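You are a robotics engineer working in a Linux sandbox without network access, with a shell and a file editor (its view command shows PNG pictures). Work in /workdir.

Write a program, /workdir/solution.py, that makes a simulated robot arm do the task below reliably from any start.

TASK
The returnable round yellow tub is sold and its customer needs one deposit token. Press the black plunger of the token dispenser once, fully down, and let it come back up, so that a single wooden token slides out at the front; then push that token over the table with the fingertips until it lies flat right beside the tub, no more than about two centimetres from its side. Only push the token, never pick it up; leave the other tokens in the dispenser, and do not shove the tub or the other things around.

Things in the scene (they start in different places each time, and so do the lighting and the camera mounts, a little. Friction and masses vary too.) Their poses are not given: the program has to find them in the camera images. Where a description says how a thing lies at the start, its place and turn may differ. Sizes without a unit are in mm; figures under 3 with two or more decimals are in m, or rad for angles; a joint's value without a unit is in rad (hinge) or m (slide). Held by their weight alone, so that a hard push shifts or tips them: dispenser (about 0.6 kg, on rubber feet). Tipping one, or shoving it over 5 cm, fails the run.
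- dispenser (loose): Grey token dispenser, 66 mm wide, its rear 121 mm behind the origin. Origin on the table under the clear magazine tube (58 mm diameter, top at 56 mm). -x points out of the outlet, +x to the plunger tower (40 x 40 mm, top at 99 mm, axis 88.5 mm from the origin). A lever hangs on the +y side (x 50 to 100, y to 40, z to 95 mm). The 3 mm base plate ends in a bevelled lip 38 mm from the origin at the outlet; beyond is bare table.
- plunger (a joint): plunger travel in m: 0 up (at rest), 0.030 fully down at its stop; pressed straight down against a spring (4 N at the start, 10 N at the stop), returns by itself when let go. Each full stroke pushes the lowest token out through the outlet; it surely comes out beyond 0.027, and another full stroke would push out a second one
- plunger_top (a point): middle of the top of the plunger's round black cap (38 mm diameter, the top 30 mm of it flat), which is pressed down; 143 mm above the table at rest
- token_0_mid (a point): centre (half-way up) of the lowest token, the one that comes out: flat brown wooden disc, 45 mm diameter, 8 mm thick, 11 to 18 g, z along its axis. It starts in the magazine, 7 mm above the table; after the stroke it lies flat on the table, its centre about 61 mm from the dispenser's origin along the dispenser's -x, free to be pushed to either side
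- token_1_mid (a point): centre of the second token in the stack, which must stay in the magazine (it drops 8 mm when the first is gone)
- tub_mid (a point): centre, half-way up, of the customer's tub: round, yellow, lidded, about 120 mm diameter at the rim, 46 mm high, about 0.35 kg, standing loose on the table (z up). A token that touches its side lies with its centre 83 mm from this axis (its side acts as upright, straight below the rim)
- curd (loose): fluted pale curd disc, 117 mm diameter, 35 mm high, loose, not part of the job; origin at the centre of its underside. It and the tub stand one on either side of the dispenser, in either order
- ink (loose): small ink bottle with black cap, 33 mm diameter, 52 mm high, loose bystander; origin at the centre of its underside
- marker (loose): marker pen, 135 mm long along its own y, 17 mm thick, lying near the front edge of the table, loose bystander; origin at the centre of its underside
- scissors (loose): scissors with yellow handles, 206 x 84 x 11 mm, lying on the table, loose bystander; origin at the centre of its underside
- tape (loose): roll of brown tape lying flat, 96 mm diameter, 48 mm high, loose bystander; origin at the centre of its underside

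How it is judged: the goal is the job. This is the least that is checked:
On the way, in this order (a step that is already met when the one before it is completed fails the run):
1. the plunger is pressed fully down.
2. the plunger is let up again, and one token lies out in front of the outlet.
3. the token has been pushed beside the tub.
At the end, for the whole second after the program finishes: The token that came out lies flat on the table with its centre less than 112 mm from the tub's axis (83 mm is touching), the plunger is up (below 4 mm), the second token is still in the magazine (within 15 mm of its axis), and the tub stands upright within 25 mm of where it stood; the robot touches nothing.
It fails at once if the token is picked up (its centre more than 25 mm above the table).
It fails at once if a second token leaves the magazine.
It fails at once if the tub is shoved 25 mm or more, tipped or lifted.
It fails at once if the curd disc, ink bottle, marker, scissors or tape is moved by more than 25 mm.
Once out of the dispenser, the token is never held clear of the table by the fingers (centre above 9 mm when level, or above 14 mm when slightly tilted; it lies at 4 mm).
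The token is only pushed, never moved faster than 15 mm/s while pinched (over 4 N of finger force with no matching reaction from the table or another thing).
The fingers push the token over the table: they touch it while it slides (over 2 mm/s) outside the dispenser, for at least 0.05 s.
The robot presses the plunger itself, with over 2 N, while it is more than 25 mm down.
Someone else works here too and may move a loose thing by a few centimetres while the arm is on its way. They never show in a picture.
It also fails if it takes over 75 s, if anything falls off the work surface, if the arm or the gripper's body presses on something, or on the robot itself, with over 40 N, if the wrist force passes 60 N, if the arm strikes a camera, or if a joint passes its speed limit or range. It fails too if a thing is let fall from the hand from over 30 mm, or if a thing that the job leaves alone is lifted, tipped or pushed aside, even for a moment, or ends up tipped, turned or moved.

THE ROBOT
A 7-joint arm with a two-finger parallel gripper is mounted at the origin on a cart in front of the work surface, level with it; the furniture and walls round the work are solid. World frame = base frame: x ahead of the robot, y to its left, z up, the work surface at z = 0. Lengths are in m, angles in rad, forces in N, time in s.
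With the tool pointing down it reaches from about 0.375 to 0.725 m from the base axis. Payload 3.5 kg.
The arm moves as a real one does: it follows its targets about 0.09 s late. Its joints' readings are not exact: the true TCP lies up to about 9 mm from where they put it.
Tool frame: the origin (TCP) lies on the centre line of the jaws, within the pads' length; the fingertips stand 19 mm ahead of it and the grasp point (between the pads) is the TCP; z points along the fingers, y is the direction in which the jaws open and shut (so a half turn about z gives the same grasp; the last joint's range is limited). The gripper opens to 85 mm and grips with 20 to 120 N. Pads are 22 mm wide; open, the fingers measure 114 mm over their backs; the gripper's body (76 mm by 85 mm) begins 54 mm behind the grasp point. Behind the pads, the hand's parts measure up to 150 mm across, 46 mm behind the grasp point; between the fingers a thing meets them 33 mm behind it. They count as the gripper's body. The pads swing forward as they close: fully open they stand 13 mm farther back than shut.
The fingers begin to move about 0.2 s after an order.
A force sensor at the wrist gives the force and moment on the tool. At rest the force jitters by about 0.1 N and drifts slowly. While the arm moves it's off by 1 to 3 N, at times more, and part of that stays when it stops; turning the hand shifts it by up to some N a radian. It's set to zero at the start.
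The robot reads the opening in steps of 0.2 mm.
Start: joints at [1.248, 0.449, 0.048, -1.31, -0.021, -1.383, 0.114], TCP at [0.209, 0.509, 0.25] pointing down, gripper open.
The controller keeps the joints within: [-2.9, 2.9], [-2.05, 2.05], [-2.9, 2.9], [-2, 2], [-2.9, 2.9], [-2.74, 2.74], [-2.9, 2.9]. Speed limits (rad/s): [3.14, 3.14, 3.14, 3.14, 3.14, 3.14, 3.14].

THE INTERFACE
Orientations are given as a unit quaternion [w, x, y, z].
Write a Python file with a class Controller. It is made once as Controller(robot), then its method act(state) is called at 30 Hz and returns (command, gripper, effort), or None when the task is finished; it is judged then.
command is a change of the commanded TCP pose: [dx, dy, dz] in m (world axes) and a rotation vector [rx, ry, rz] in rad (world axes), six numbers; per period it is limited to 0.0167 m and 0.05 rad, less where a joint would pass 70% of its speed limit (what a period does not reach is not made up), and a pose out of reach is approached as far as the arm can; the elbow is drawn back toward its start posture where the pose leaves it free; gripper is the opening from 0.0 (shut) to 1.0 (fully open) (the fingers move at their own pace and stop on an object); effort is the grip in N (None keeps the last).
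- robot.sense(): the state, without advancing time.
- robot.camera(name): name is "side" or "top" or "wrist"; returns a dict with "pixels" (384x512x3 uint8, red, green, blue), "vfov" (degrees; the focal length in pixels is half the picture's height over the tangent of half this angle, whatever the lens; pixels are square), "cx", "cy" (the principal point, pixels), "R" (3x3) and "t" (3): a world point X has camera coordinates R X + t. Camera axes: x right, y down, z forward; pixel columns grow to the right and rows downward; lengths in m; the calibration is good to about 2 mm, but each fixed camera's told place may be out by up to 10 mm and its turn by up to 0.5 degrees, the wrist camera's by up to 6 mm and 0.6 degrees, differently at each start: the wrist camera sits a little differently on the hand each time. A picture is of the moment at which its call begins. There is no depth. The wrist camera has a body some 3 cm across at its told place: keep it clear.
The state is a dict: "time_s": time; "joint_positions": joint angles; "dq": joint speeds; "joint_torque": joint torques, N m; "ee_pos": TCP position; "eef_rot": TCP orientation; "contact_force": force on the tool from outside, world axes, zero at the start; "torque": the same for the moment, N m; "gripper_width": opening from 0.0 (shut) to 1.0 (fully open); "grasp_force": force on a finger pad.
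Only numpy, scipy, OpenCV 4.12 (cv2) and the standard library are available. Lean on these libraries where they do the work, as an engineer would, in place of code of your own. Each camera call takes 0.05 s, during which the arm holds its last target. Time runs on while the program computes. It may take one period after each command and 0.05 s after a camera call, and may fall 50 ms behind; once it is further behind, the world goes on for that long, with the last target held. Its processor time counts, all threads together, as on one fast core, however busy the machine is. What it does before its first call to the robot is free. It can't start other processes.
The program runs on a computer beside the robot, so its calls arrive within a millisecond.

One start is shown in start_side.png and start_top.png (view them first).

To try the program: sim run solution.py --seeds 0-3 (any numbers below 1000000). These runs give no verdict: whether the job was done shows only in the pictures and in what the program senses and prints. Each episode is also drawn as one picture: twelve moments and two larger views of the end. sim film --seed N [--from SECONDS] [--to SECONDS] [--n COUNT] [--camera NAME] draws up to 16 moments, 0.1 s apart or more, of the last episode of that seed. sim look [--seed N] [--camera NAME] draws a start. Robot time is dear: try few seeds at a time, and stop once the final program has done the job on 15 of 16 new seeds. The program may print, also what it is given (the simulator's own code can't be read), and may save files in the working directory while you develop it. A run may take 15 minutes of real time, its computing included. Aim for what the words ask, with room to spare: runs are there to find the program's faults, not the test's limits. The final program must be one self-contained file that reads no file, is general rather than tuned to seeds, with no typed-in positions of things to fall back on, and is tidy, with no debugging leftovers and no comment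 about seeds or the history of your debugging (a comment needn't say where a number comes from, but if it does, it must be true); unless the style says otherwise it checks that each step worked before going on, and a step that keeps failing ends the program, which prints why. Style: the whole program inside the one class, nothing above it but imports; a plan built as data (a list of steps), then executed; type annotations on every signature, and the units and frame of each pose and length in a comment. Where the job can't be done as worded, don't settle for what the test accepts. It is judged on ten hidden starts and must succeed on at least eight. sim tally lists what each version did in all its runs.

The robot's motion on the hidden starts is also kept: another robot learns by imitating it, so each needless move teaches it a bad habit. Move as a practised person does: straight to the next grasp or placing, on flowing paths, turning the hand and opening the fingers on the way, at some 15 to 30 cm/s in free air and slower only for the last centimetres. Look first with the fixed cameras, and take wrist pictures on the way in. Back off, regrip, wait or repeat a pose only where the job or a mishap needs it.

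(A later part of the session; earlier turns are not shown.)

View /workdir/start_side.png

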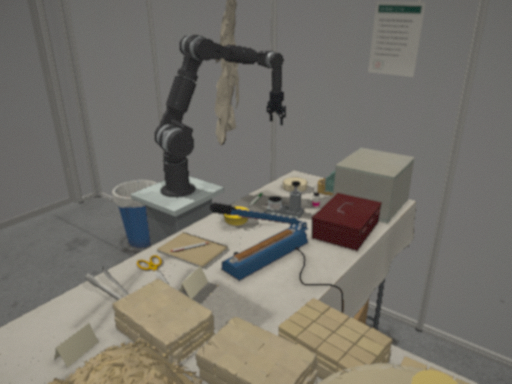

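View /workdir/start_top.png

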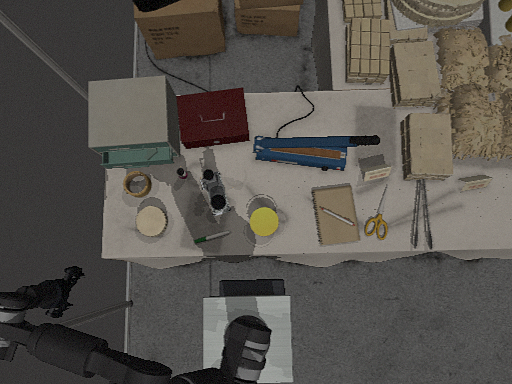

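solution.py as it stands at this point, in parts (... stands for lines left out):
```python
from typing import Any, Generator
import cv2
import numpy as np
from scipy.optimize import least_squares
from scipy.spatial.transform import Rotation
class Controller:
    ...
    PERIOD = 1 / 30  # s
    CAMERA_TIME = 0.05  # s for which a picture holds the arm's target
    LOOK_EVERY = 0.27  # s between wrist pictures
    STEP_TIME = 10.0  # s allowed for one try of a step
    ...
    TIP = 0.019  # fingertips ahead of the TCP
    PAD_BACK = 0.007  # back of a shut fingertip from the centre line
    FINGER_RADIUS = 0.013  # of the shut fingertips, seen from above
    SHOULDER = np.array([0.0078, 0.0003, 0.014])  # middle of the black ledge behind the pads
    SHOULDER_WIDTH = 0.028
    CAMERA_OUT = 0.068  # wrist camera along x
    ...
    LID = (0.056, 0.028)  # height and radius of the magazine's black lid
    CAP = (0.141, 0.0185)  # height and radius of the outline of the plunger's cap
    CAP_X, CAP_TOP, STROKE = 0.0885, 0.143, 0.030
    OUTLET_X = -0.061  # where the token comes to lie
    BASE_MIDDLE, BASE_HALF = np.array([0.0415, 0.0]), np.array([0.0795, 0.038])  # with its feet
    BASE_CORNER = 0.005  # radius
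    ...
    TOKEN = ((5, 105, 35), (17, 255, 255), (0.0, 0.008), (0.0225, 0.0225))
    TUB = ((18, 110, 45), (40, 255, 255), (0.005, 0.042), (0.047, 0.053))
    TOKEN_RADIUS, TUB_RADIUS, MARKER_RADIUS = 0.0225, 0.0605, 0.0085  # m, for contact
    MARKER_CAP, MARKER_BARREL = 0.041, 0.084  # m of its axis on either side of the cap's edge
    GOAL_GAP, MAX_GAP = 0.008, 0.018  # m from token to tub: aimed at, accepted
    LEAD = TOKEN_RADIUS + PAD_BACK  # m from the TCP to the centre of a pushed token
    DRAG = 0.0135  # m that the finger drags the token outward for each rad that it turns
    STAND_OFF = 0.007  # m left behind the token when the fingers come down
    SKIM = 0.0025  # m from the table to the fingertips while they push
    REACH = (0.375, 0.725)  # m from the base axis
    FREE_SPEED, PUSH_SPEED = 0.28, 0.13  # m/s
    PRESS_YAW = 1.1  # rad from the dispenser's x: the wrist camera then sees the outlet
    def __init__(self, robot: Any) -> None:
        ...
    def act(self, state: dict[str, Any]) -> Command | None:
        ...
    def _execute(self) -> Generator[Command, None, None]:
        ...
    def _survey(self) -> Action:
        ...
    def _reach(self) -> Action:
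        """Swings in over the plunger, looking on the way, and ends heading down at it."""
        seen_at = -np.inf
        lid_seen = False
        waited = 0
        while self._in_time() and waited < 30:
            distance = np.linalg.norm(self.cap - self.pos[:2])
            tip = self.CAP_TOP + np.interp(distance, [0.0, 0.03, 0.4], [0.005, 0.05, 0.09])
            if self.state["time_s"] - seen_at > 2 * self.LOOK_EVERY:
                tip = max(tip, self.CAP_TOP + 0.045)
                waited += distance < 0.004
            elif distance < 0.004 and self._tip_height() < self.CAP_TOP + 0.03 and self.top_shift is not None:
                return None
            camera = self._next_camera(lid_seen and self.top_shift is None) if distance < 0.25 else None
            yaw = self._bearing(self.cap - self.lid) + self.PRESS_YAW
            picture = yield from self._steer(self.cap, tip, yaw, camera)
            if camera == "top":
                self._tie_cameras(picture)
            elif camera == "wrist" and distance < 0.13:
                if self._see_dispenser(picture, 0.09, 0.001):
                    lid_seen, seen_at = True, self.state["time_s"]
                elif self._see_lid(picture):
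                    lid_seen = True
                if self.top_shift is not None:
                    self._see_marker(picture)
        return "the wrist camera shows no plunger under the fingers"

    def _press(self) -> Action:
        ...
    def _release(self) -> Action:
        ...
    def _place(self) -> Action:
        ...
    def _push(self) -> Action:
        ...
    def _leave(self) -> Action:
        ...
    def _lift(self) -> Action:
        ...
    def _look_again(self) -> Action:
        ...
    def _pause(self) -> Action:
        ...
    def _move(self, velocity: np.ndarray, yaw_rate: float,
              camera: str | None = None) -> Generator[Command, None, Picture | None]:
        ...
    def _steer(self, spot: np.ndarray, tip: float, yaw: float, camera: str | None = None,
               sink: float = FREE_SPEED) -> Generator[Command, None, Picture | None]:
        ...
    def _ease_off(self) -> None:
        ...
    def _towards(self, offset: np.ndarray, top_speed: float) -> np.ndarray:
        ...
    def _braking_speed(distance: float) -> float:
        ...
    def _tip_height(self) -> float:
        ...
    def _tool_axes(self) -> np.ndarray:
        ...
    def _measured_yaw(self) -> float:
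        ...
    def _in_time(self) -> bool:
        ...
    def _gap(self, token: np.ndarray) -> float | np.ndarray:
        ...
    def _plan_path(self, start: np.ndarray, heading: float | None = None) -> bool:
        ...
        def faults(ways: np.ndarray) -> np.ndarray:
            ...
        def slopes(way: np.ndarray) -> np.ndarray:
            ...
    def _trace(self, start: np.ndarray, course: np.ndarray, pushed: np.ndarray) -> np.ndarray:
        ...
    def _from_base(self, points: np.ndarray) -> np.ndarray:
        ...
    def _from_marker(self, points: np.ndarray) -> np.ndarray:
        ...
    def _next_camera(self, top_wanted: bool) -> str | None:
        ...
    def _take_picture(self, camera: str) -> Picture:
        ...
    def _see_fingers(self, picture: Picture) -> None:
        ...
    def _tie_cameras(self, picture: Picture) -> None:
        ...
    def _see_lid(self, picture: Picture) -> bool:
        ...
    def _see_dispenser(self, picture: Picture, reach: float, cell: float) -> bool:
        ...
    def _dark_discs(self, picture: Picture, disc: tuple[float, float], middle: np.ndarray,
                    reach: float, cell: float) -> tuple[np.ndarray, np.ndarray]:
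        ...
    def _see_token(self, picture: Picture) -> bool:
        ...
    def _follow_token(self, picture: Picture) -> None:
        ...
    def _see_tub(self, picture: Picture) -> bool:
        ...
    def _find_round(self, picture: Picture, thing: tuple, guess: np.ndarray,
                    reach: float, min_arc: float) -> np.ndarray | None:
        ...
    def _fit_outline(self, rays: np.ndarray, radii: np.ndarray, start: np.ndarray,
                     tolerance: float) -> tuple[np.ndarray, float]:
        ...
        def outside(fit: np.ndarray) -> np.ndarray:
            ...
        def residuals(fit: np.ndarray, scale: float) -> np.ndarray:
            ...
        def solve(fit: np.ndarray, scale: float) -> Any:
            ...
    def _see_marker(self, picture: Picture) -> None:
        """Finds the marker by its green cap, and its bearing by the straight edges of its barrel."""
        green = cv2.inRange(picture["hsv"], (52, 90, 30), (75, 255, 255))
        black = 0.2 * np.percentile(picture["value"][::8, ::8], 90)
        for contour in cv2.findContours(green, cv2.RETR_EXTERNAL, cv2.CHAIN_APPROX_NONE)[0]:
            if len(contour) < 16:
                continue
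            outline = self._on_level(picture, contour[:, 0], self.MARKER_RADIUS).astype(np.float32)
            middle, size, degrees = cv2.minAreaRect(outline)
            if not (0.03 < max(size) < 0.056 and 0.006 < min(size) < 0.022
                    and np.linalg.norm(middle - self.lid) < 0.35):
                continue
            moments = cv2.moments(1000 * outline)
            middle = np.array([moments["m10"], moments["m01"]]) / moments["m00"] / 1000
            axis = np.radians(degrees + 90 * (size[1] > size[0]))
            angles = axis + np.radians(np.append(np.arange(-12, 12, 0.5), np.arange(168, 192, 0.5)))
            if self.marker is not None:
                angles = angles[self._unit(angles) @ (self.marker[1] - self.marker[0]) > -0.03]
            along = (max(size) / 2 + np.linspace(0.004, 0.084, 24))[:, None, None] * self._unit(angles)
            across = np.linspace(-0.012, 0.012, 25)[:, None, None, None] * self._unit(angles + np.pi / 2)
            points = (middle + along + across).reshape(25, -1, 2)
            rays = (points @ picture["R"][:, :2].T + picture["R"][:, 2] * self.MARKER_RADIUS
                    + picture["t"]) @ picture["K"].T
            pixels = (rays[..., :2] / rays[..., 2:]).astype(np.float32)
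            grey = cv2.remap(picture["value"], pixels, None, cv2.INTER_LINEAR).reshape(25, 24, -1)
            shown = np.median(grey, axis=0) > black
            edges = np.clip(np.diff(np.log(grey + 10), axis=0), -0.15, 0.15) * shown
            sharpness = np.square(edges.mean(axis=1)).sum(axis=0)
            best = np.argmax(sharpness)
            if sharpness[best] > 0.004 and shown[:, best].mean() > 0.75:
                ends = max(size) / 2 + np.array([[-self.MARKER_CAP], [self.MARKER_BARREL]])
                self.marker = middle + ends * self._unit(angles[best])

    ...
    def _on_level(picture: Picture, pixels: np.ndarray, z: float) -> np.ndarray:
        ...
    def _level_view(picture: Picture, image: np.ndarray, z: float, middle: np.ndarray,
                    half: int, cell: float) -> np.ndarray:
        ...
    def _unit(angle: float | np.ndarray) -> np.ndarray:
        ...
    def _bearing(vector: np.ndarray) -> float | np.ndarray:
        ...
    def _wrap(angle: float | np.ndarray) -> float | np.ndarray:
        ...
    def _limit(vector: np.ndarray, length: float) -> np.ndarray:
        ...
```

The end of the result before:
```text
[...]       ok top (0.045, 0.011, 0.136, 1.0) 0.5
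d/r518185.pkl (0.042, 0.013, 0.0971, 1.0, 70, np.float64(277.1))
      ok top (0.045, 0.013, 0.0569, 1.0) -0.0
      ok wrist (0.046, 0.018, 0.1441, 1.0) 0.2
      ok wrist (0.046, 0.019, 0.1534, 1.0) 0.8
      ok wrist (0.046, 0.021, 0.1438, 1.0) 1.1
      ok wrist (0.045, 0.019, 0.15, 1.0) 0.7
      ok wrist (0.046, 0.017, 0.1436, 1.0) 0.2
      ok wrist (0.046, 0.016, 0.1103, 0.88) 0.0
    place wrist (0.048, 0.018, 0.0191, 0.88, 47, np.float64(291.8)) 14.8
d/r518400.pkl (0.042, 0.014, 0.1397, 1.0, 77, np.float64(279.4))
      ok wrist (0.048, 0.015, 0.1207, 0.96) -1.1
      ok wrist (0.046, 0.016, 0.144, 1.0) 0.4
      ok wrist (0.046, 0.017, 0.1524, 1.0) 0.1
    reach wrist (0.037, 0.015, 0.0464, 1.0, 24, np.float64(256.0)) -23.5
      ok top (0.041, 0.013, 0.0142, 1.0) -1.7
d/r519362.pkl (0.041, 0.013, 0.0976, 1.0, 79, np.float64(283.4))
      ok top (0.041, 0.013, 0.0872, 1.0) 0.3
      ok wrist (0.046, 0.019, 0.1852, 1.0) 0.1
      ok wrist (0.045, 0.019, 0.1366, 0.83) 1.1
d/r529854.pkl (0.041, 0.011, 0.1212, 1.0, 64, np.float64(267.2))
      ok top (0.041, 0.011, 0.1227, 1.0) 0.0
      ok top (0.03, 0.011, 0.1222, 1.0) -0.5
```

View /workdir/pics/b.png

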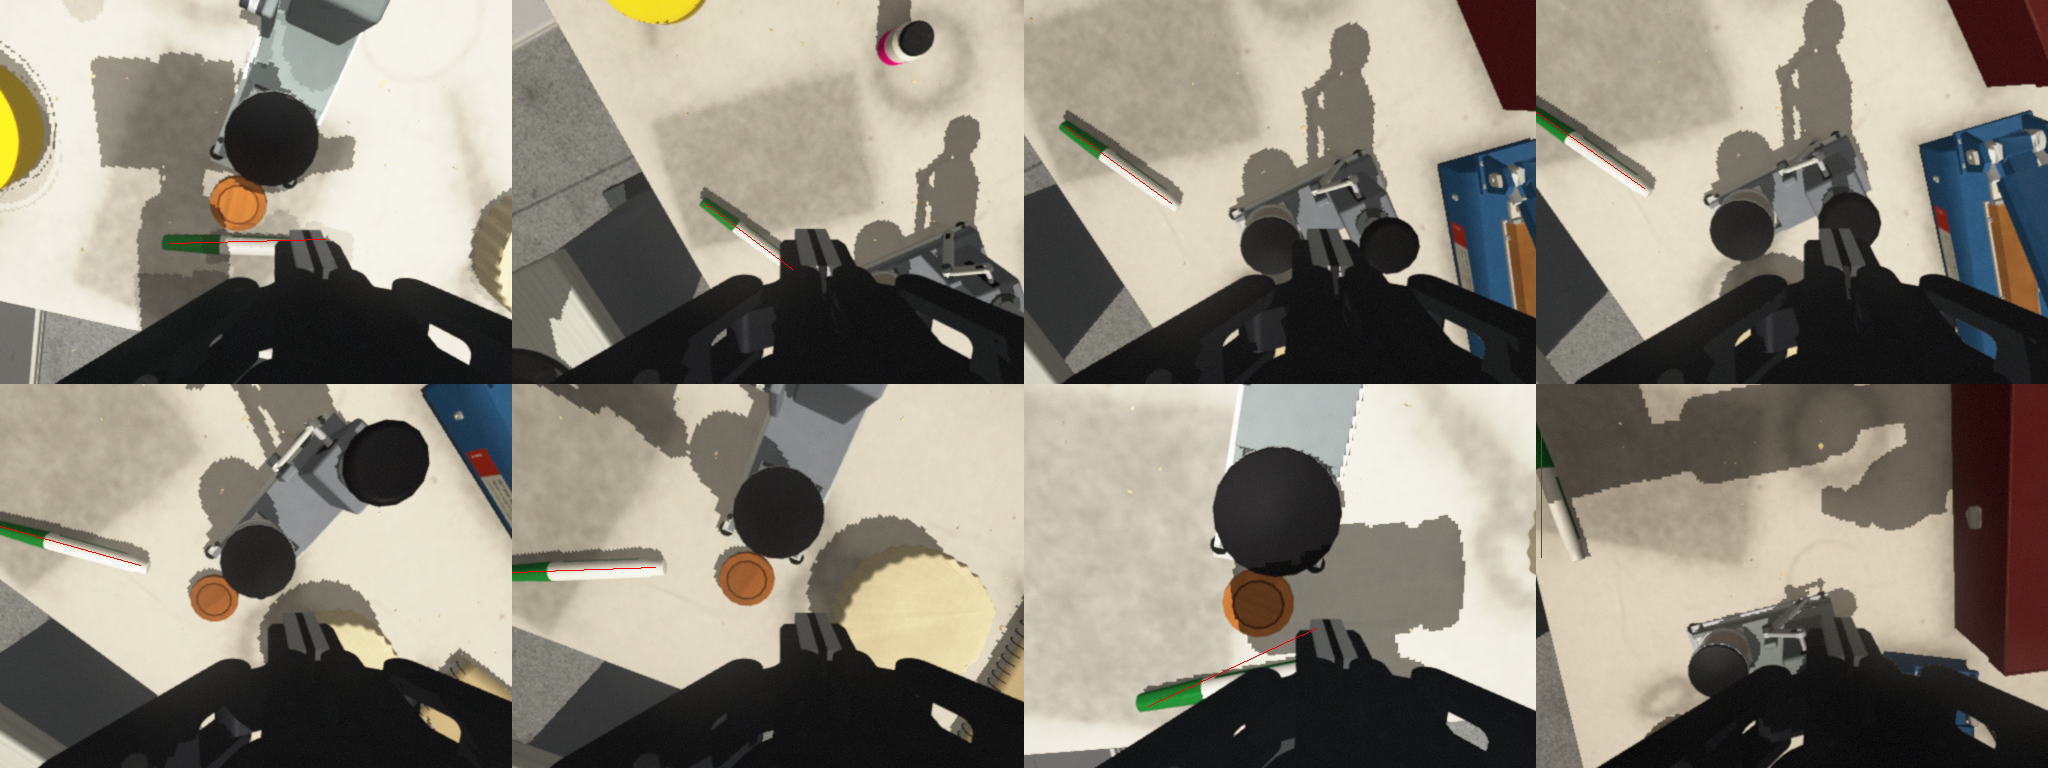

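```bash
cd /workdir; python3 - <<'E'
s=open('solution.py').read()
def rep(a,b):
    global s
    assert s.count(a)==1,a
    s=s.replace(a,b)
rep('''            if sharpness[best] > 0.004 and shown[:, best].mean() > 0.75:''','''            needed = 0.02 if self.marker is None else 0.07  # a half-hidden barrel must not spoil a good fix
            if sharpness[best] > needed and shown[:, best].mean() > 0.75:''')
rep("waited < 30","waited < 12")
open('solution.py','w').write(s)
E
cat solution.py; awk 'length>115' solution.py
```

```text
from typing import Any, Generator

import cv2
import numpy as np
from scipy.optimize import least_squares
from scipy.spatial.transform import Rotation


class Controller:
    """Presses one token out of the dispenser and pushes it beside the yellow tub.

    Lengths are in m, angles in rad, forces in N and times in s. Places are in the
    world (base) frame, as the arm's own readings give it, unless a comment names
    another frame. The tool always points down, with the fingers shut; its yaw is
    the bearing of its x axis, the side that carries the wrist camera.
    """

    Command = tuple[np.ndarray, float, float]
    Picture = dict[str, Any]
    Action = Generator[Command, None, str | None]  # returns why it failed, or None

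    PERIOD = 1 / 30  # s
    CAMERA_TIME = 0.05  # s for which a picture holds the arm's target
    LOOK_EVERY = 0.27  # s between wrist pictures
    STEP_TIME = 10.0  # s allowed for one try of a step

    # Hand: m, tool frame.
    TIP = 0.019  # fingertips ahead of the TCP
    PAD_BACK = 0.007  # back of a shut fingertip from the centre line
    FINGER_RADIUS = 0.013  # of the shut fingertips, seen from above
    SHOULDER = np.array([0.0078, 0.0003, 0.014])  # middle of the black ledge behind the pads
    SHOULDER_WIDTH = 0.028
    CAMERA_OUT = 0.068  # wrist camera along x

    # Dispenser: m, its own frame (origin under the magazine, -x out of the outlet).
    LID = (0.056, 0.028)  # height and radius of the magazine's black lid
    CAP = (0.141, 0.0185)  # height and radius of the outline of the plunger's cap
    CAP_X, CAP_TOP, STROKE = 0.0885, 0.143, 0.030
    OUTLET_X = -0.061  # where the token comes to lie
    BASE_MIDDLE, BASE_HALF = np.array([0.0415, 0.0]), np.array([0.0795, 0.038])  # with its feet
    BASE_CORNER = 0.005  # radius

    # Coloured round things: HSV range; heights and radii (m) of the colour's foot and top.
    TOKEN = ((5, 105, 35), (17, 255, 255), (0.0, 0.008), (0.0225, 0.0225))
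    TUB = ((18, 110, 45), (40, 255, 255), (0.005, 0.042), (0.047, 0.053))
    TOKEN_RADIUS, TUB_RADIUS, MARKER_RADIUS = 0.0225, 0.0605, 0.0085  # m, for contact
    MARKER_CAP, MARKER_BARREL = 0.041, 0.084  # m of its axis on either side of the cap's edge
    GOAL_GAP, MAX_GAP = 0.008, 0.018  # m from token to tub: aimed at, accepted
    LEAD = TOKEN_RADIUS + PAD_BACK  # m from the TCP to the centre of a pushed token
    DRAG = 0.0135  # m that the finger drags the token outward for each rad that it turns
    STAND_OFF = 0.007  # m left behind the token when the fingers come down
    SKIM = 0.0025  # m from the table to the fingertips while they push

    REACH = (0.375, 0.725)  # m from the base axis
    FREE_SPEED, PUSH_SPEED = 0.28, 0.13  # m/s
    PRESS_YAW = 1.1  # rad from the dispenser's x: the wrist camera then sees the outlet

    def __init__(self, robot: Any) -> None:
        self.robot = robot
        self.state = robot.sense()
        self.pos = np.array(self.state["ee_pos"])  # commanded TCP, m
        self.yaw = self._measured_yaw()  # commanded, rad
        self.velocity, self.yaw_rate = np.zeros(3), 0.0  # m/s, rad/s
        self.held = 0.0  # s of motion owed after a picture
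        self.looked_at = self.started_at = 0.0  # s

        self.brightest = 0  # each wrist pixel at its brightest: only the hand stays black
        self.wrist_shift = np.zeros(3)  # correction of the wrist camera, m, camera frame
        self.surveyed_lid = None  # where the top camera first saw the lid, m, xy
        self.top_shift = None  # from the top camera's places to the wrist camera's, m, xy
        self.table_z = 0.0  # height of the table by the arm's readings, m
        self.contact_z = 0.0  # TCP height at which the fingers met the plunger, m

        self.lid = self.cap = self.tub = self.token = None  # centres, m, xy
        self.marker = None  # both ends of its axis, m, xy
        self.path = None  # places for the token to pass, one for each mm pushed, m, xy
        self.course = None  # heading of the push at each of them, rad
        self.hand_turn = 0.0  # tool yaw less the direction of the push, rad

        # A step that fails is followed by its "recover" action; the plan then goes on at "resume".
        self.plan = [
            {"name": "survey", "do": self._survey, "tries": 3, "recover": self._pause, "resume": "survey"},
            {"name": "reach", "do": self._reach, "tries": 3, "recover": self._look_again, "resume": "reach"},
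            {"name": "press", "do": self._press, "tries": 2, "recover": self._look_again, "resume": "reach"},
            {"name": "release", "do": self._release, "tries": 3, "recover": self._pause, "resume": "release"},
            {"name": "place", "do": self._place, "tries": 3, "recover": self._lift, "resume": "place"},
            {"name": "push", "do": self._push, "tries": 4, "recover": self._lift, "resume": "leave"},
            {"name": "leave", "do": self._leave, "tries": 4, "recover": None, "resume": "place"},
        ]
        self.commands = self._execute()

    def act(self, state: dict[str, Any]) -> Command | None:
        self.state = state
        return next(self.commands, None)

    def _execute(self) -> Generator[Command, None, None]:
        names = [step["name"] for step in self.plan]
        failures = dict.fromkeys(names, 0)
        index = 0
        while index < len(self.plan):
            step = self.plan[index]
            self.started_at = self.state["time_s"]
            fault = yield from step["do"]()
            if fault is None:
                index += 1
                continue
            failures[step["name"]] += 1
            print(f"{step['name']} failed: {fault}")
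            if step["recover"]:
                yield from step["recover"]()
            if failures[step["name"]] == step["tries"]:
                print(f"Stopped: {step['name']} failed {step['tries']} times, last because {fault}.")
                return
            index = names.index(step["resume"])
        print(f"Done: the token lies {1000 * self._gap(self.token):.0f} mm from the tub's side.")

    # ---------------------------------------------------------------- steps

    def _survey(self) -> Action:
        """Finds the dispenser, the tub and the marker from above."""
        picture = yield from self._move(np.zeros(3), 0.0, "top")
        self.lid = self.cap = np.array([np.mean(self.REACH), 0.0])
        if not self._see_dispenser(picture, 0.36, 0.002):
            return "the top camera shows no dispenser"
        self.surveyed_lid = self.lid
        self.tub = self._find_round(picture, self.TUB, self.lid, 0.55, 0.6)
        if self.tub is None:
            return "the top camera shows no tub"
        self._see_marker(picture)
        return None

    def _reach(self) -> Action:
        """Swings in over the plunger, looking on the way, and ends heading down at it."""
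        seen_at = -np.inf
        lid_seen = False
        waited = 0
        while self._in_time() and waited < 12:
            distance = np.linalg.norm(self.cap - self.pos[:2])
            tip = self.CAP_TOP + np.interp(distance, [0.0, 0.03, 0.4], [0.005, 0.05, 0.09])
            if self.state["time_s"] - seen_at > 2 * self.LOOK_EVERY:
                tip = max(tip, self.CAP_TOP + 0.045)
                waited += distance < 0.004
            elif distance < 0.004 and self._tip_height() < self.CAP_TOP + 0.03 and self.top_shift is not None:
                return None
            camera = self._next_camera(lid_seen and self.top_shift is None) if distance < 0.25 else None
            yaw = self._bearing(self.cap - self.lid) + self.PRESS_YAW
            picture = yield from self._steer(self.cap, tip, yaw, camera)
            if camera == "top":
                self._tie_cameras(picture)
            elif camera == "wrist" and distance < 0.13:
                if self._see_dispenser(picture, 0.09, 0.001):
                    lid_seen, seen_at = True, self.state["time_s"]
                elif self._see_lid(picture):
                    lid_seen = True
                if self.top_shift is not None:
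                    self._see_marker(picture)
        return "the wrist camera shows no plunger under the fingers"

    def _press(self) -> Action:
        """Presses the plunger down to its stop, which also tells the true height of the hand."""
        rest = self.state["contact_force"][2]
        contact_z = None
        while self._in_time():
            force, z = self.state["contact_force"][2] - rest, self.state["ee_pos"][2]
            if contact_z is None:
                if self.state["grasp_force"] > 0.8 or force > 6.0:
                    contact_z = z + 0.001
                elif self._tip_height() < self.CAP_TOP - 0.02:
                    return "the fingers missed the plunger"
                else:
                    rest += 0.2 * force
            elif contact_z - z > self.STROKE - 0.003 and force > 14.0:
                self.contact_z = z + self.STROKE
                self.table_z = self.contact_z - self.TIP - self.CAP_TOP
                self._ease_off()
                return None
            elif force > 25.0:
                self._ease_off()
                return "the plunger stuck before the end of its stroke"
            elif contact_z - z > self.STROKE + 0.008:
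                return "the fingers slipped off the plunger"
            left = self.STROKE if contact_z is None else self.pos[2] - (contact_z - self.STROKE)
            sink = np.clip(0.009 + 5.0 * left, 0.009, 0.06)
            yield from self._move(np.append(self._towards(self.cap - self.pos[:2], 0.03), -sink), 0.0)
        return "the plunger did not reach its stop"

    def _release(self) -> Action:
        """Lets the plunger up, and checks that it came back and that a token lies out."""
        while self.pos[2] < self.contact_z + 0.005:
            yield from self._move(np.array([0.0, 0.0, 0.11]), 0.0)
        picture = yield from self._move(0.9 * self.velocity, 0.0, "wrist")
        along = self.cap - self.lid
        outlet = self.lid + self.OUTLET_X * self._unit(self._bearing(along))
        self.token = self._find_round(picture, self.TOKEN, outlet, 0.09, 0.27)
        if self.token is None:
            return "no token lies in front of the outlet"
        self._see_marker(picture)
        if self._see_dispenser(picture, 0.02, 0.001) and np.linalg.norm(self.cap - self.lid - along) > 0.008:
            return "the plunger has not come back up"
        return None

    def _place(self) -> Action:
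        """Brings the fingertips down behind the token, until they just touch the table."""
        way_free = self._plan_path(self.token)
        ceiling = self._tip_height()
        rest = self.state["contact_force"][2]
        tub_checked = False
        while self._in_time():
            if not way_free and self._tip_height() < 0.08:
                return "the marker bars the token's way"
            spot = self.token - (self.LEAD + self.STAND_OFF) * self._unit(self.course[0])
            yaw = self.course[0] + self.hand_turn
            miss = np.linalg.norm(spot - self.pos[:2]) + 0.04 * abs(self._wrap(yaw - self.yaw))
            force = self.state["contact_force"][2] - rest
            rest += 0.2 * force
            if self._tip_height() < 0.06 and (self.state["grasp_force"] > 0.8 or force > 6.0):
                touched = self.state["ee_pos"][2] - self.TIP
                self._ease_off()
                if touched > self.table_z + 0.005:
                    return "the fingers came down on something"
                self.table_z = touched
                return None
            if self._tip_height() < -0.012:
                break
            # The hand keeps above the plunger, then the magazine, until it is over its spot.
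            tip = min(ceiling, np.interp(miss, [0.003, 0.02, 0.05, 0.11], [-0.015, 0.06, 0.085, 0.155]))
            sink = max(0.017, self._braking_speed(self._tip_height() + 0.001))
            camera = self._next_camera(not tub_checked) if self._tip_height() > 0.02 else None
            tub_checked |= camera == "top"
            picture = yield from self._steer(spot, tip, yaw, camera, sink)
            if camera:
                self._see_tub(picture)
                if camera == "wrist":
                    self._follow_token(picture)
                self._see_marker(picture)
                way_free = self._plan_path(self.token)
        return "the fingers did not reach the table"

    def _push(self) -> Action:
        """Pushes the token along its path, keeping it on the middle of the finger's back."""
        rest = np.array(self.state["contact_force"])
        slip = 0.0  # m by which the token lies left of the finger's middle
        unseen = 0
        tub_checked = self._gap(self.token) < 0.08
        while self._in_time():
            heading = self.yaw - self.hand_turn
            ahead, left = self._unit(heading), self._unit(heading + np.pi / 2)
            token = self.pos[:2] + self.LEAD * ahead + slip * left
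            to_go = self._gap(token) - self.GOAL_GAP
            if to_go < 0.001:
                return None
            force = self.state["contact_force"] - rest
            if np.linalg.norm(force[:2]) > 12.0:
                self.velocity *= -0.3
                return "something blocks the way"
            near = np.argmin(np.linalg.norm(self.path - token, axis=1))
            if near + 10 >= len(self.path):
                return "the token passed the end of its path"
            if self.state["time_s"] - self.started_at < 0.4:
                rest[2] += force[2]
            elif force[2] > 4.0 and self.state["grasp_force"] > 0.8:
                self.table_z += 0.0003

            bend = (near > 0) * ((self.course[near + 6] - self.course[near]) / 0.006  # rad/m
                                 + 60.0 * np.sin(self.course[near] - heading)
                                 + 800.0 * (self.path[near] - token) @ left)
            run_up = 0.04 + 0.25 * (self.state["time_s"] - self.started_at)
            speed = min(self.PUSH_SPEED / np.hypot(1.0, bend / 7.0), run_up, self._braking_speed(to_go) + 0.008)
            yaw_rate = bend * speed
            slide = np.clip(3.0 * slip, -0.4 * speed, 0.4 * speed)
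            slip -= 0.8 * slide * self.PERIOD
            planar = speed * ahead + (slide - (self.LEAD + self.DRAG) * self.yaw_rate) * left
            rise = 10.0 * (self.SKIM - self._tip_height())
            camera = self._next_camera(to_go < 0.09 and not tub_checked)
            picture = yield from self._move(np.append(planar, rise), yaw_rate, camera)
            if camera:
                tub = self.tub
                tub_seen = self._see_tub(picture)
                tub_checked |= tub_seen or camera == "top"
                if np.linalg.norm(self.tub - tub) > 0.012:
                    self._plan_path(token, heading)
            if camera != "wrist":
                continue

            heading = self._measured_yaw() - self.hand_turn
< truncated lines 286-452 >
...    beyond = np.abs(local - self.BASE_MIDDLE) - self.BASE_HALF + self.BASE_CORNER
        inside = np.minimum(beyond.max(axis=-1), 0.0)
        return np.linalg.norm(np.maximum(beyond, 0.0), axis=-1) + inside - self.BASE_CORNER

    def _from_marker(self, points: np.ndarray) -> np.ndarray:
        """Distance (m) of points (m, xy) from the marker; large if none was seen."""
        if self.marker is None:
            return np.ones(points.shape[:-1])
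        axis, offset = self.marker[1] - self.marker[0], points - self.marker[0]
        share = np.clip(offset @ axis / (axis @ axis), 0.0, 1.0)[..., None]
        return np.linalg.norm(offset - share * axis, axis=-1) - self.MARKER_RADIUS

    # ---------------------------------------------------------------- cameras

    def _next_camera(self, top_wanted: bool) -> str | None:
        """The wrist camera at a steady beat; the top camera, if wanted, between two beats."""
        waited = self.state["time_s"] - self.looked_at + self.PERIOD
        if waited > self.LOOK_EVERY:
            return "wrist"
        return "top" if top_wanted and waited > self.LOOK_EVERY / 2 else None

    def _take_picture(self, camera: str) -> Picture:
        """A picture with its camera matrix "K", brightness "value", colours "hsv" and corrected pose."""
        picture = dict(self.robot.camera(camera), name=camera)
        focal = picture["pixels"].shape[0] / 2 / np.tan(np.radians(picture["vfov"]) / 2)
        picture["K"] = np.array([[focal, 0, picture["cx"]], [0, focal, picture["cy"]], [0, 0, 1]])
        picture["value"] = np.maximum.reduce(cv2.split(picture["pixels"])).astype(np.float32)
        smooth = cv2.blur(picture["pixels"], (3, 3)) if camera == "wrist" else picture["pixels"]
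        picture["hsv"] = cv2.cvtColor(smooth, cv2.COLOR_RGB2HSV)
        if camera == "wrist":
            self.looked_at = self.state["time_s"]
            if self.state["gripper_width"] < 0.01 and self.state["grasp_force"] < 0.5:
                self._see_fingers(picture)
            picture["t"] = picture["t"] + picture["R"][:, 2] * self.table_z + self.wrist_shift
        elif self.top_shift is not None:
            picture["t"] = picture["t"] - picture["R"][:, :2] @ self.top_shift
        return picture

    def _see_fingers(self, picture: Picture) -> None:
        """Corrects the wrist camera by how far the shut fingers appear from their told place."""
        self.brightest = np.maximum(self.brightest, picture["hsv"][..., 2])
        point = picture["R"] @ (self.state["ee_pos"] + self._tool_axes() @ self.SHOULDER) + picture["t"]
        scale = point[2] / picture["K"][0, 0]  # m a pixel at the fingers
        told = (picture["K"] @ point)[:2] / point[2]
        corner = told.astype(int) - (52, 24)
        value = self.brightest[corner[1]:corner[1] + 56, corner[0]:corner[0] + 104]
        black = value < 0.7 * np.percentile(value[-8:], 25) + 0.3 * np.median(value[:8])
        first, last = black.argmax(axis=1), 103 - black[:, ::-1].argmax(axis=1)
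        width = np.where(black.any(axis=1), last - first + 1, 0) * scale
        row = np.argmax(width > 0.75 * self.SHOULDER_WIDTH)
        if (2 < row < 48 and width[row - 3] < 0.6 * self.SHOULDER_WIDTH
                and np.abs(width[row + 3:row + 7] - self.SHOULDER_WIDTH).max() < 0.004):
            shift = (corner + ((first[row + 3] + last[row + 3]) / 2, row - 0.5) - told) * scale
            if np.linalg.norm(shift) < 0.01:
                self.wrist_shift = np.append(shift, 0.0)

    def _tie_cameras(self, picture: Picture) -> None:
        """Brings the top camera's places into line with the wrist camera's, by the lid that both saw."""
        lids, scores = self._dark_discs(picture, self.LID, self.lid, 0.035, 0.002)
        moved = scores[0] > 0.65 and np.linalg.norm(lids[0] - self.surveyed_lid) > 0.008
        self.top_shift = self.lid - (lids[0] if moved else self.surveyed_lid)
        self.tub = self.tub + self.top_shift
        if self.marker is not None:
            self.marker = self.marker + self.top_shift

    def _see_lid(self, picture: Picture) -> bool:
        """Follows the dispenser by its lid alone, for when the fingers hide the cap."""
        lids, scores = self._dark_discs(picture, self.LID, self.lid, 0.09, 0.001)
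        if scores[0] > 0.65:
            self.lid, self.cap = lids[0], self.cap + lids[0] - self.lid
        return scores[0] > 0.65

    def _see_dispenser(self, picture: Picture, reach: float, cell: float) -> bool:
        """Seeks the lid and the cap, a known distance apart, within reach (m) on a grid (cell, m)."""
        lids, lid_scores = self._dark_discs(picture, self.LID, self.lid, reach, cell)
        caps, cap_scores = self._dark_discs(picture, self.CAP, self.cap, reach, cell)
        along = caps - lids[:, None]
        stretched = np.linalg.norm(along, axis=2) - self.CAP_X
        turned = np.minimum(np.linalg.norm(along - (self.cap - self.lid), axis=2) / 0.015, 1.0)
        score = np.minimum.outer(lid_scores - 0.1, cap_scores) - (stretched / 0.012) ** 2 - 0.12 * turned ** 2
        i, j = np.unravel_index(np.argmax(score), score.shape)
        if score[i, j] < 0.42:
            return False
        self.lid, self.cap = lids[i], caps[j]
        return True

    def _dark_discs(self, picture: Picture, disc: tuple[float, float], middle: np.ndarray,
                    reach: float, cell: float) -> tuple[np.ndarray, np.ndarray]:
        """Likely centres (m, xy) of a level dark disc (height, radius: m), by the share of rim seen."""
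        darkness = -np.log(picture["value"] + 10)
        rim, span = int(disc[1] / cell) + 4, int(reach / cell)
        view = self._level_view(picture, darkness, disc[0], middle, rim + span, cell)
        slope = np.nan_to_num(np.dstack(np.gradient(cv2.GaussianBlur(view, (5, 5), 1.0))))
        slope /= np.hypot(np.hypot(slope[..., :1], slope[..., 1:]), 0.1)
        spokes = np.dstack(np.mgrid[-rim:rim + 1, -rim:rim + 1])
        radius = np.linalg.norm(spokes, axis=2, keepdims=True) + 1e-6
        ring = np.exp(-0.5 * (radius - disc[1] / cell) ** 2)
        template = (-spokes / radius * ring / ring.sum()).astype(np.float32)
        score = cv2.matchTemplate(slope, template, cv2.TM_CCORR)
        peaks = np.argwhere(score == cv2.dilate(score, np.ones((7, 7))))
        peaks = peaks[np.argsort(-score[tuple(peaks.T)])[:30]]
        return middle + (peaks - span) * cell, score[tuple(peaks.T)]

    def _see_token(self, picture: Picture) -> bool:
        token = self._find_round(picture, self.TOKEN, self.token, 0.07, 0.27)
        if token is not None:
            self.token = token
        return token is not None

    def _follow_token(self, picture: Picture) -> None:
        """Updates the token. A small change is the hand's own error, so its neighbours go with it."""
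        before = self.token
        if self._see_token(picture) and np.linalg.norm(self.token - before) < 0.006:
            drift = self.token - before
            self.lid, self.cap = self.lid + drift, self.cap + drift
            if self.marker is not None:
                self.marker = self.marker + drift

    def _see_tub(self, picture: Picture) -> bool:
        tub = self._find_round(picture, self.TUB, self.tub, 0.08, 0.45 if picture["name"] == "top" else 0.16)
        if tub is not None:
            self.tub = tub
        return tub is not None

    def _find_round(self, picture: Picture, thing: tuple, guess: np.ndarray,
                    reach: float, min_arc: float) -> np.ndarray | None:
        """Centre (m, xy) of a coloured round thing on the table within reach (m) of a guess (m, xy).

        Its outline is fitted to each blob of its colour; at least min_arc of a turn must match.
        """
        low, high = thing[:2]
        levels, radii = np.linspace(*thing[2], 5), np.linspace(*thing[3], 5)
        mask = cv2.morphologyEx(cv2.inRange(picture["hsv"], low, high), cv2.MORPH_OPEN, np.ones((3, 3)))
        # An edge next to something black (the hand, the lid) is not the thing's own.
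        around = cv2.erode(np.maximum(picture["hsv"][..., 2], mask), np.ones((7, 7)))
        own_edge = around > 0.2 * np.percentile(picture["value"][::8, ::8], 90)
        own_edge[:2] = own_edge[-2:] = own_edge[:, :2] = own_edge[:, -2:] = False
        best, best_arc = None, min_arc
        for contour in cv2.findContours(mask, cv2.RETR_EXTERNAL, cv2.CHAIN_APPROX_NONE)[0]:
            pixels = contour[:, 0]
            pixels = pixels[own_edge[pixels[:, 1], pixels[:, 0]]]
            if len(pixels) < 40:
                continue
            pixels = pixels[::1 + len(pixels) // 120]
            rays = np.array([self._on_level(picture, pixels, z) for z in levels])
            middle = rays[2].mean(axis=0)
            if (np.linalg.norm(middle - guess) > reach + radii[-1]
                    or not 0.7 < np.ptp(rays[2], axis=0).max() / radii[-1] < 3.0):
                continue
            pixel = np.linalg.norm(self._on_level(picture, pixels[:1] + (1, 0), levels[-1]) - rays[-1, 0])
            start = middle + self._limit(guess - middle, 0.9 * radii[-1])
            centre, arc = self._fit_outline(rays, radii - 0.5 * pixel, start, max(0.001, 0.7 * pixel))
            if arc > best_arc and np.linalg.norm(centre - guess) < reach:
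                best, best_arc = centre, arc
        return best

    def _fit_outline(self, rays: np.ndarray, radii: np.ndarray, start: np.ndarray,
                     tolerance: float) -> tuple[np.ndarray, float]:
        """Centre (m, xy) of a stack of circles (radii, m) that the rays graze, and the share of a turn matched.

        rays[level, ray] is where (m, xy) a ray crosses a circle's level; tolerance is in m.
        """
        def outside(fit: np.ndarray) -> np.ndarray:
            return (np.linalg.norm(rays - fit[:2], axis=2) - radii[:, None] - fit[2]).min(axis=0)

        def residuals(fit: np.ndarray, scale: float) -> np.ndarray:
            # Where something hides the thing, the blob's edge falls inside the true outline.
            error = outside(fit) / scale
            return np.append(np.where(error < 0.0, np.tanh(error), np.arcsinh(error)), 3.0 * fit[2] / scale)

        def solve(fit: np.ndarray, scale: float) -> Any:
            return least_squares(residuals, fit, args=(scale,), x_scale=0.005, ftol=1e-3, max_nfev=15)

        first = np.append(start, 0.0)  # centre and change of radius, m
        rough = solve(first, 4.0 * tolerance).x
        fit = min(solve(first, tolerance), solve(rough, tolerance), key=lambda result: result.cost).x
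        error = outside(fit) / tolerance
        if np.mean(error > 3.0) > 0.1 or abs(fit[2]) > 0.003:
            return fit[:2], 0.0
        matched = self._bearing(rays[2, np.abs(error) < 1.3] - fit[:2])
        return fit[:2], np.count_nonzero(np.histogram(matched, 36, (-np.pi, np.pi))[0]) / 36

    def _see_marker(self, picture: Picture) -> None:
        """Finds the marker by its green cap, and its bearing by the straight edges of its barrel."""
        green = cv2.inRange(picture["hsv"], (52, 90, 30), (75, 255, 255))
        black = 0.2 * np.percentile(picture["value"][::8, ::8], 90)
        for contour in cv2.findContours(green, cv2.RETR_EXTERNAL, cv2.CHAIN_APPROX_NONE)[0]:
            if len(contour) < 16:
                continue
            outline = self._on_level(picture, contour[:, 0], self.MARKER_RADIUS).astype(np.float32)
            middle, size, degrees = cv2.minAreaRect(outline)
            if not (0.03 < max(size) < 0.056 and 0.006 < min(size) < 0.022
                    and np.linalg.norm(middle - self.lid) < 0.35):
                continue
            moments = cv2.moments(1000 * outline)
            middle = np.array([moments["m10"], moments["m01"]]) / moments["m00"] / 1000
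            axis = np.radians(degrees + 90 * (size[1] > size[0]))
            angles = axis + np.radians(np.append(np.arange(-12, 12, 0.5), np.arange(168, 192, 0.5)))
            if self.marker is not None:
                angles = angles[self._unit(angles) @ (self.marker[1] - self.marker[0]) > -0.03]
            along = (max(size) / 2 + np.linspace(0.004, 0.084, 24))[:, None, None] * self._unit(angles)
            across = np.linspace(-0.012, 0.012, 25)[:, None, None, None] * self._unit(angles + np.pi / 2)
            points = (middle + along + across).reshape(25, -1, 2)
            rays = (points @ picture["R"][:, :2].T + picture["R"][:, 2] * self.MARKER_RADIUS
                    + picture["t"]) @ picture["K"].T
            pixels = (rays[..., :2] / rays[..., 2:]).astype(np.float32)
            grey = cv2.remap(picture["value"], pixels, None, cv2.INTER_LINEAR).reshape(25, 24, -1)
            shown = np.median(grey, axis=0) > black
            edges = np.clip(np.diff(np.log(grey + 10), axis=0), -0.15, 0.15) * shown
            sharpness = np.square(edges.mean(axis=1)).sum(axis=0)
            best = np.argmax(sharpness)
            needed = 0.02 if self.marker is None else 0.07  # a half-hidden barrel must not spoil a good fix
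            if sharpness[best] > needed and shown[:, best].mean() > 0.75:
                ends = max(size) / 2 + np.array([[-self.MARKER_CAP], [self.MARKER_BARREL]])
                self.marker = middle + ends * self._unit(angles[best])

    @staticmethod
    def _on_level(picture: Picture, pixels: np.ndarray, z: float) -> np.ndarray:
        """Where (m, xy) the pixels' rays cross the level z (m over the table)."""
        eye = -picture["R"].T @ picture["t"]
        rays = np.column_stack([pixels, np.ones(len(pixels))]) @ np.linalg.inv(picture["K"]).T @ picture["R"]
        return eye[:2] + rays[:, :2] * (z - eye[2]) / rays[:, 2:]

    @staticmethod
    def _level_view(picture: Picture, image: np.ndarray, z: float, middle: np.ndarray,
                    half: int, cell: float) -> np.ndarray:
        """The image on a square grid (rows x, columns y; cell in m) at level z (m); NaN where unseen."""
        axes = picture["R"]
        corner = axes @ np.append(middle - half * cell, z) + picture["t"]
        to_pixels = picture["K"] @ np.column_stack([axes[:, 1] * cell, axes[:, 0] * cell, corner])
        return cv2.warpPerspective(image, to_pixels, (2 * half + 1, 2 * half + 1),
                                   flags=cv2.INTER_LINEAR | cv2.WARP_INVERSE_MAP, borderValue=np.nan)

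    # ---------------------------------------------------------------- geometry

    @staticmethod
    def _unit(angle: float | np.ndarray) -> np.ndarray:
        return np.stack([np.cos(angle), np.sin(angle)], axis=-1)

    @staticmethod
    def _bearing(vector: np.ndarray) -> float | np.ndarray:
        return np.arctan2(vector[..., 1], vector[..., 0])

    @staticmethod
    def _wrap(angle: float | np.ndarray) -> float | np.ndarray:
        return (angle + np.pi) % (2 * np.pi) - np.pi

    @staticmethod
    def _limit(vector: np.ndarray, length: float) -> np.ndarray:
        return vector * min(1.0, length / (np.linalg.norm(vector) + 1e-12))
```

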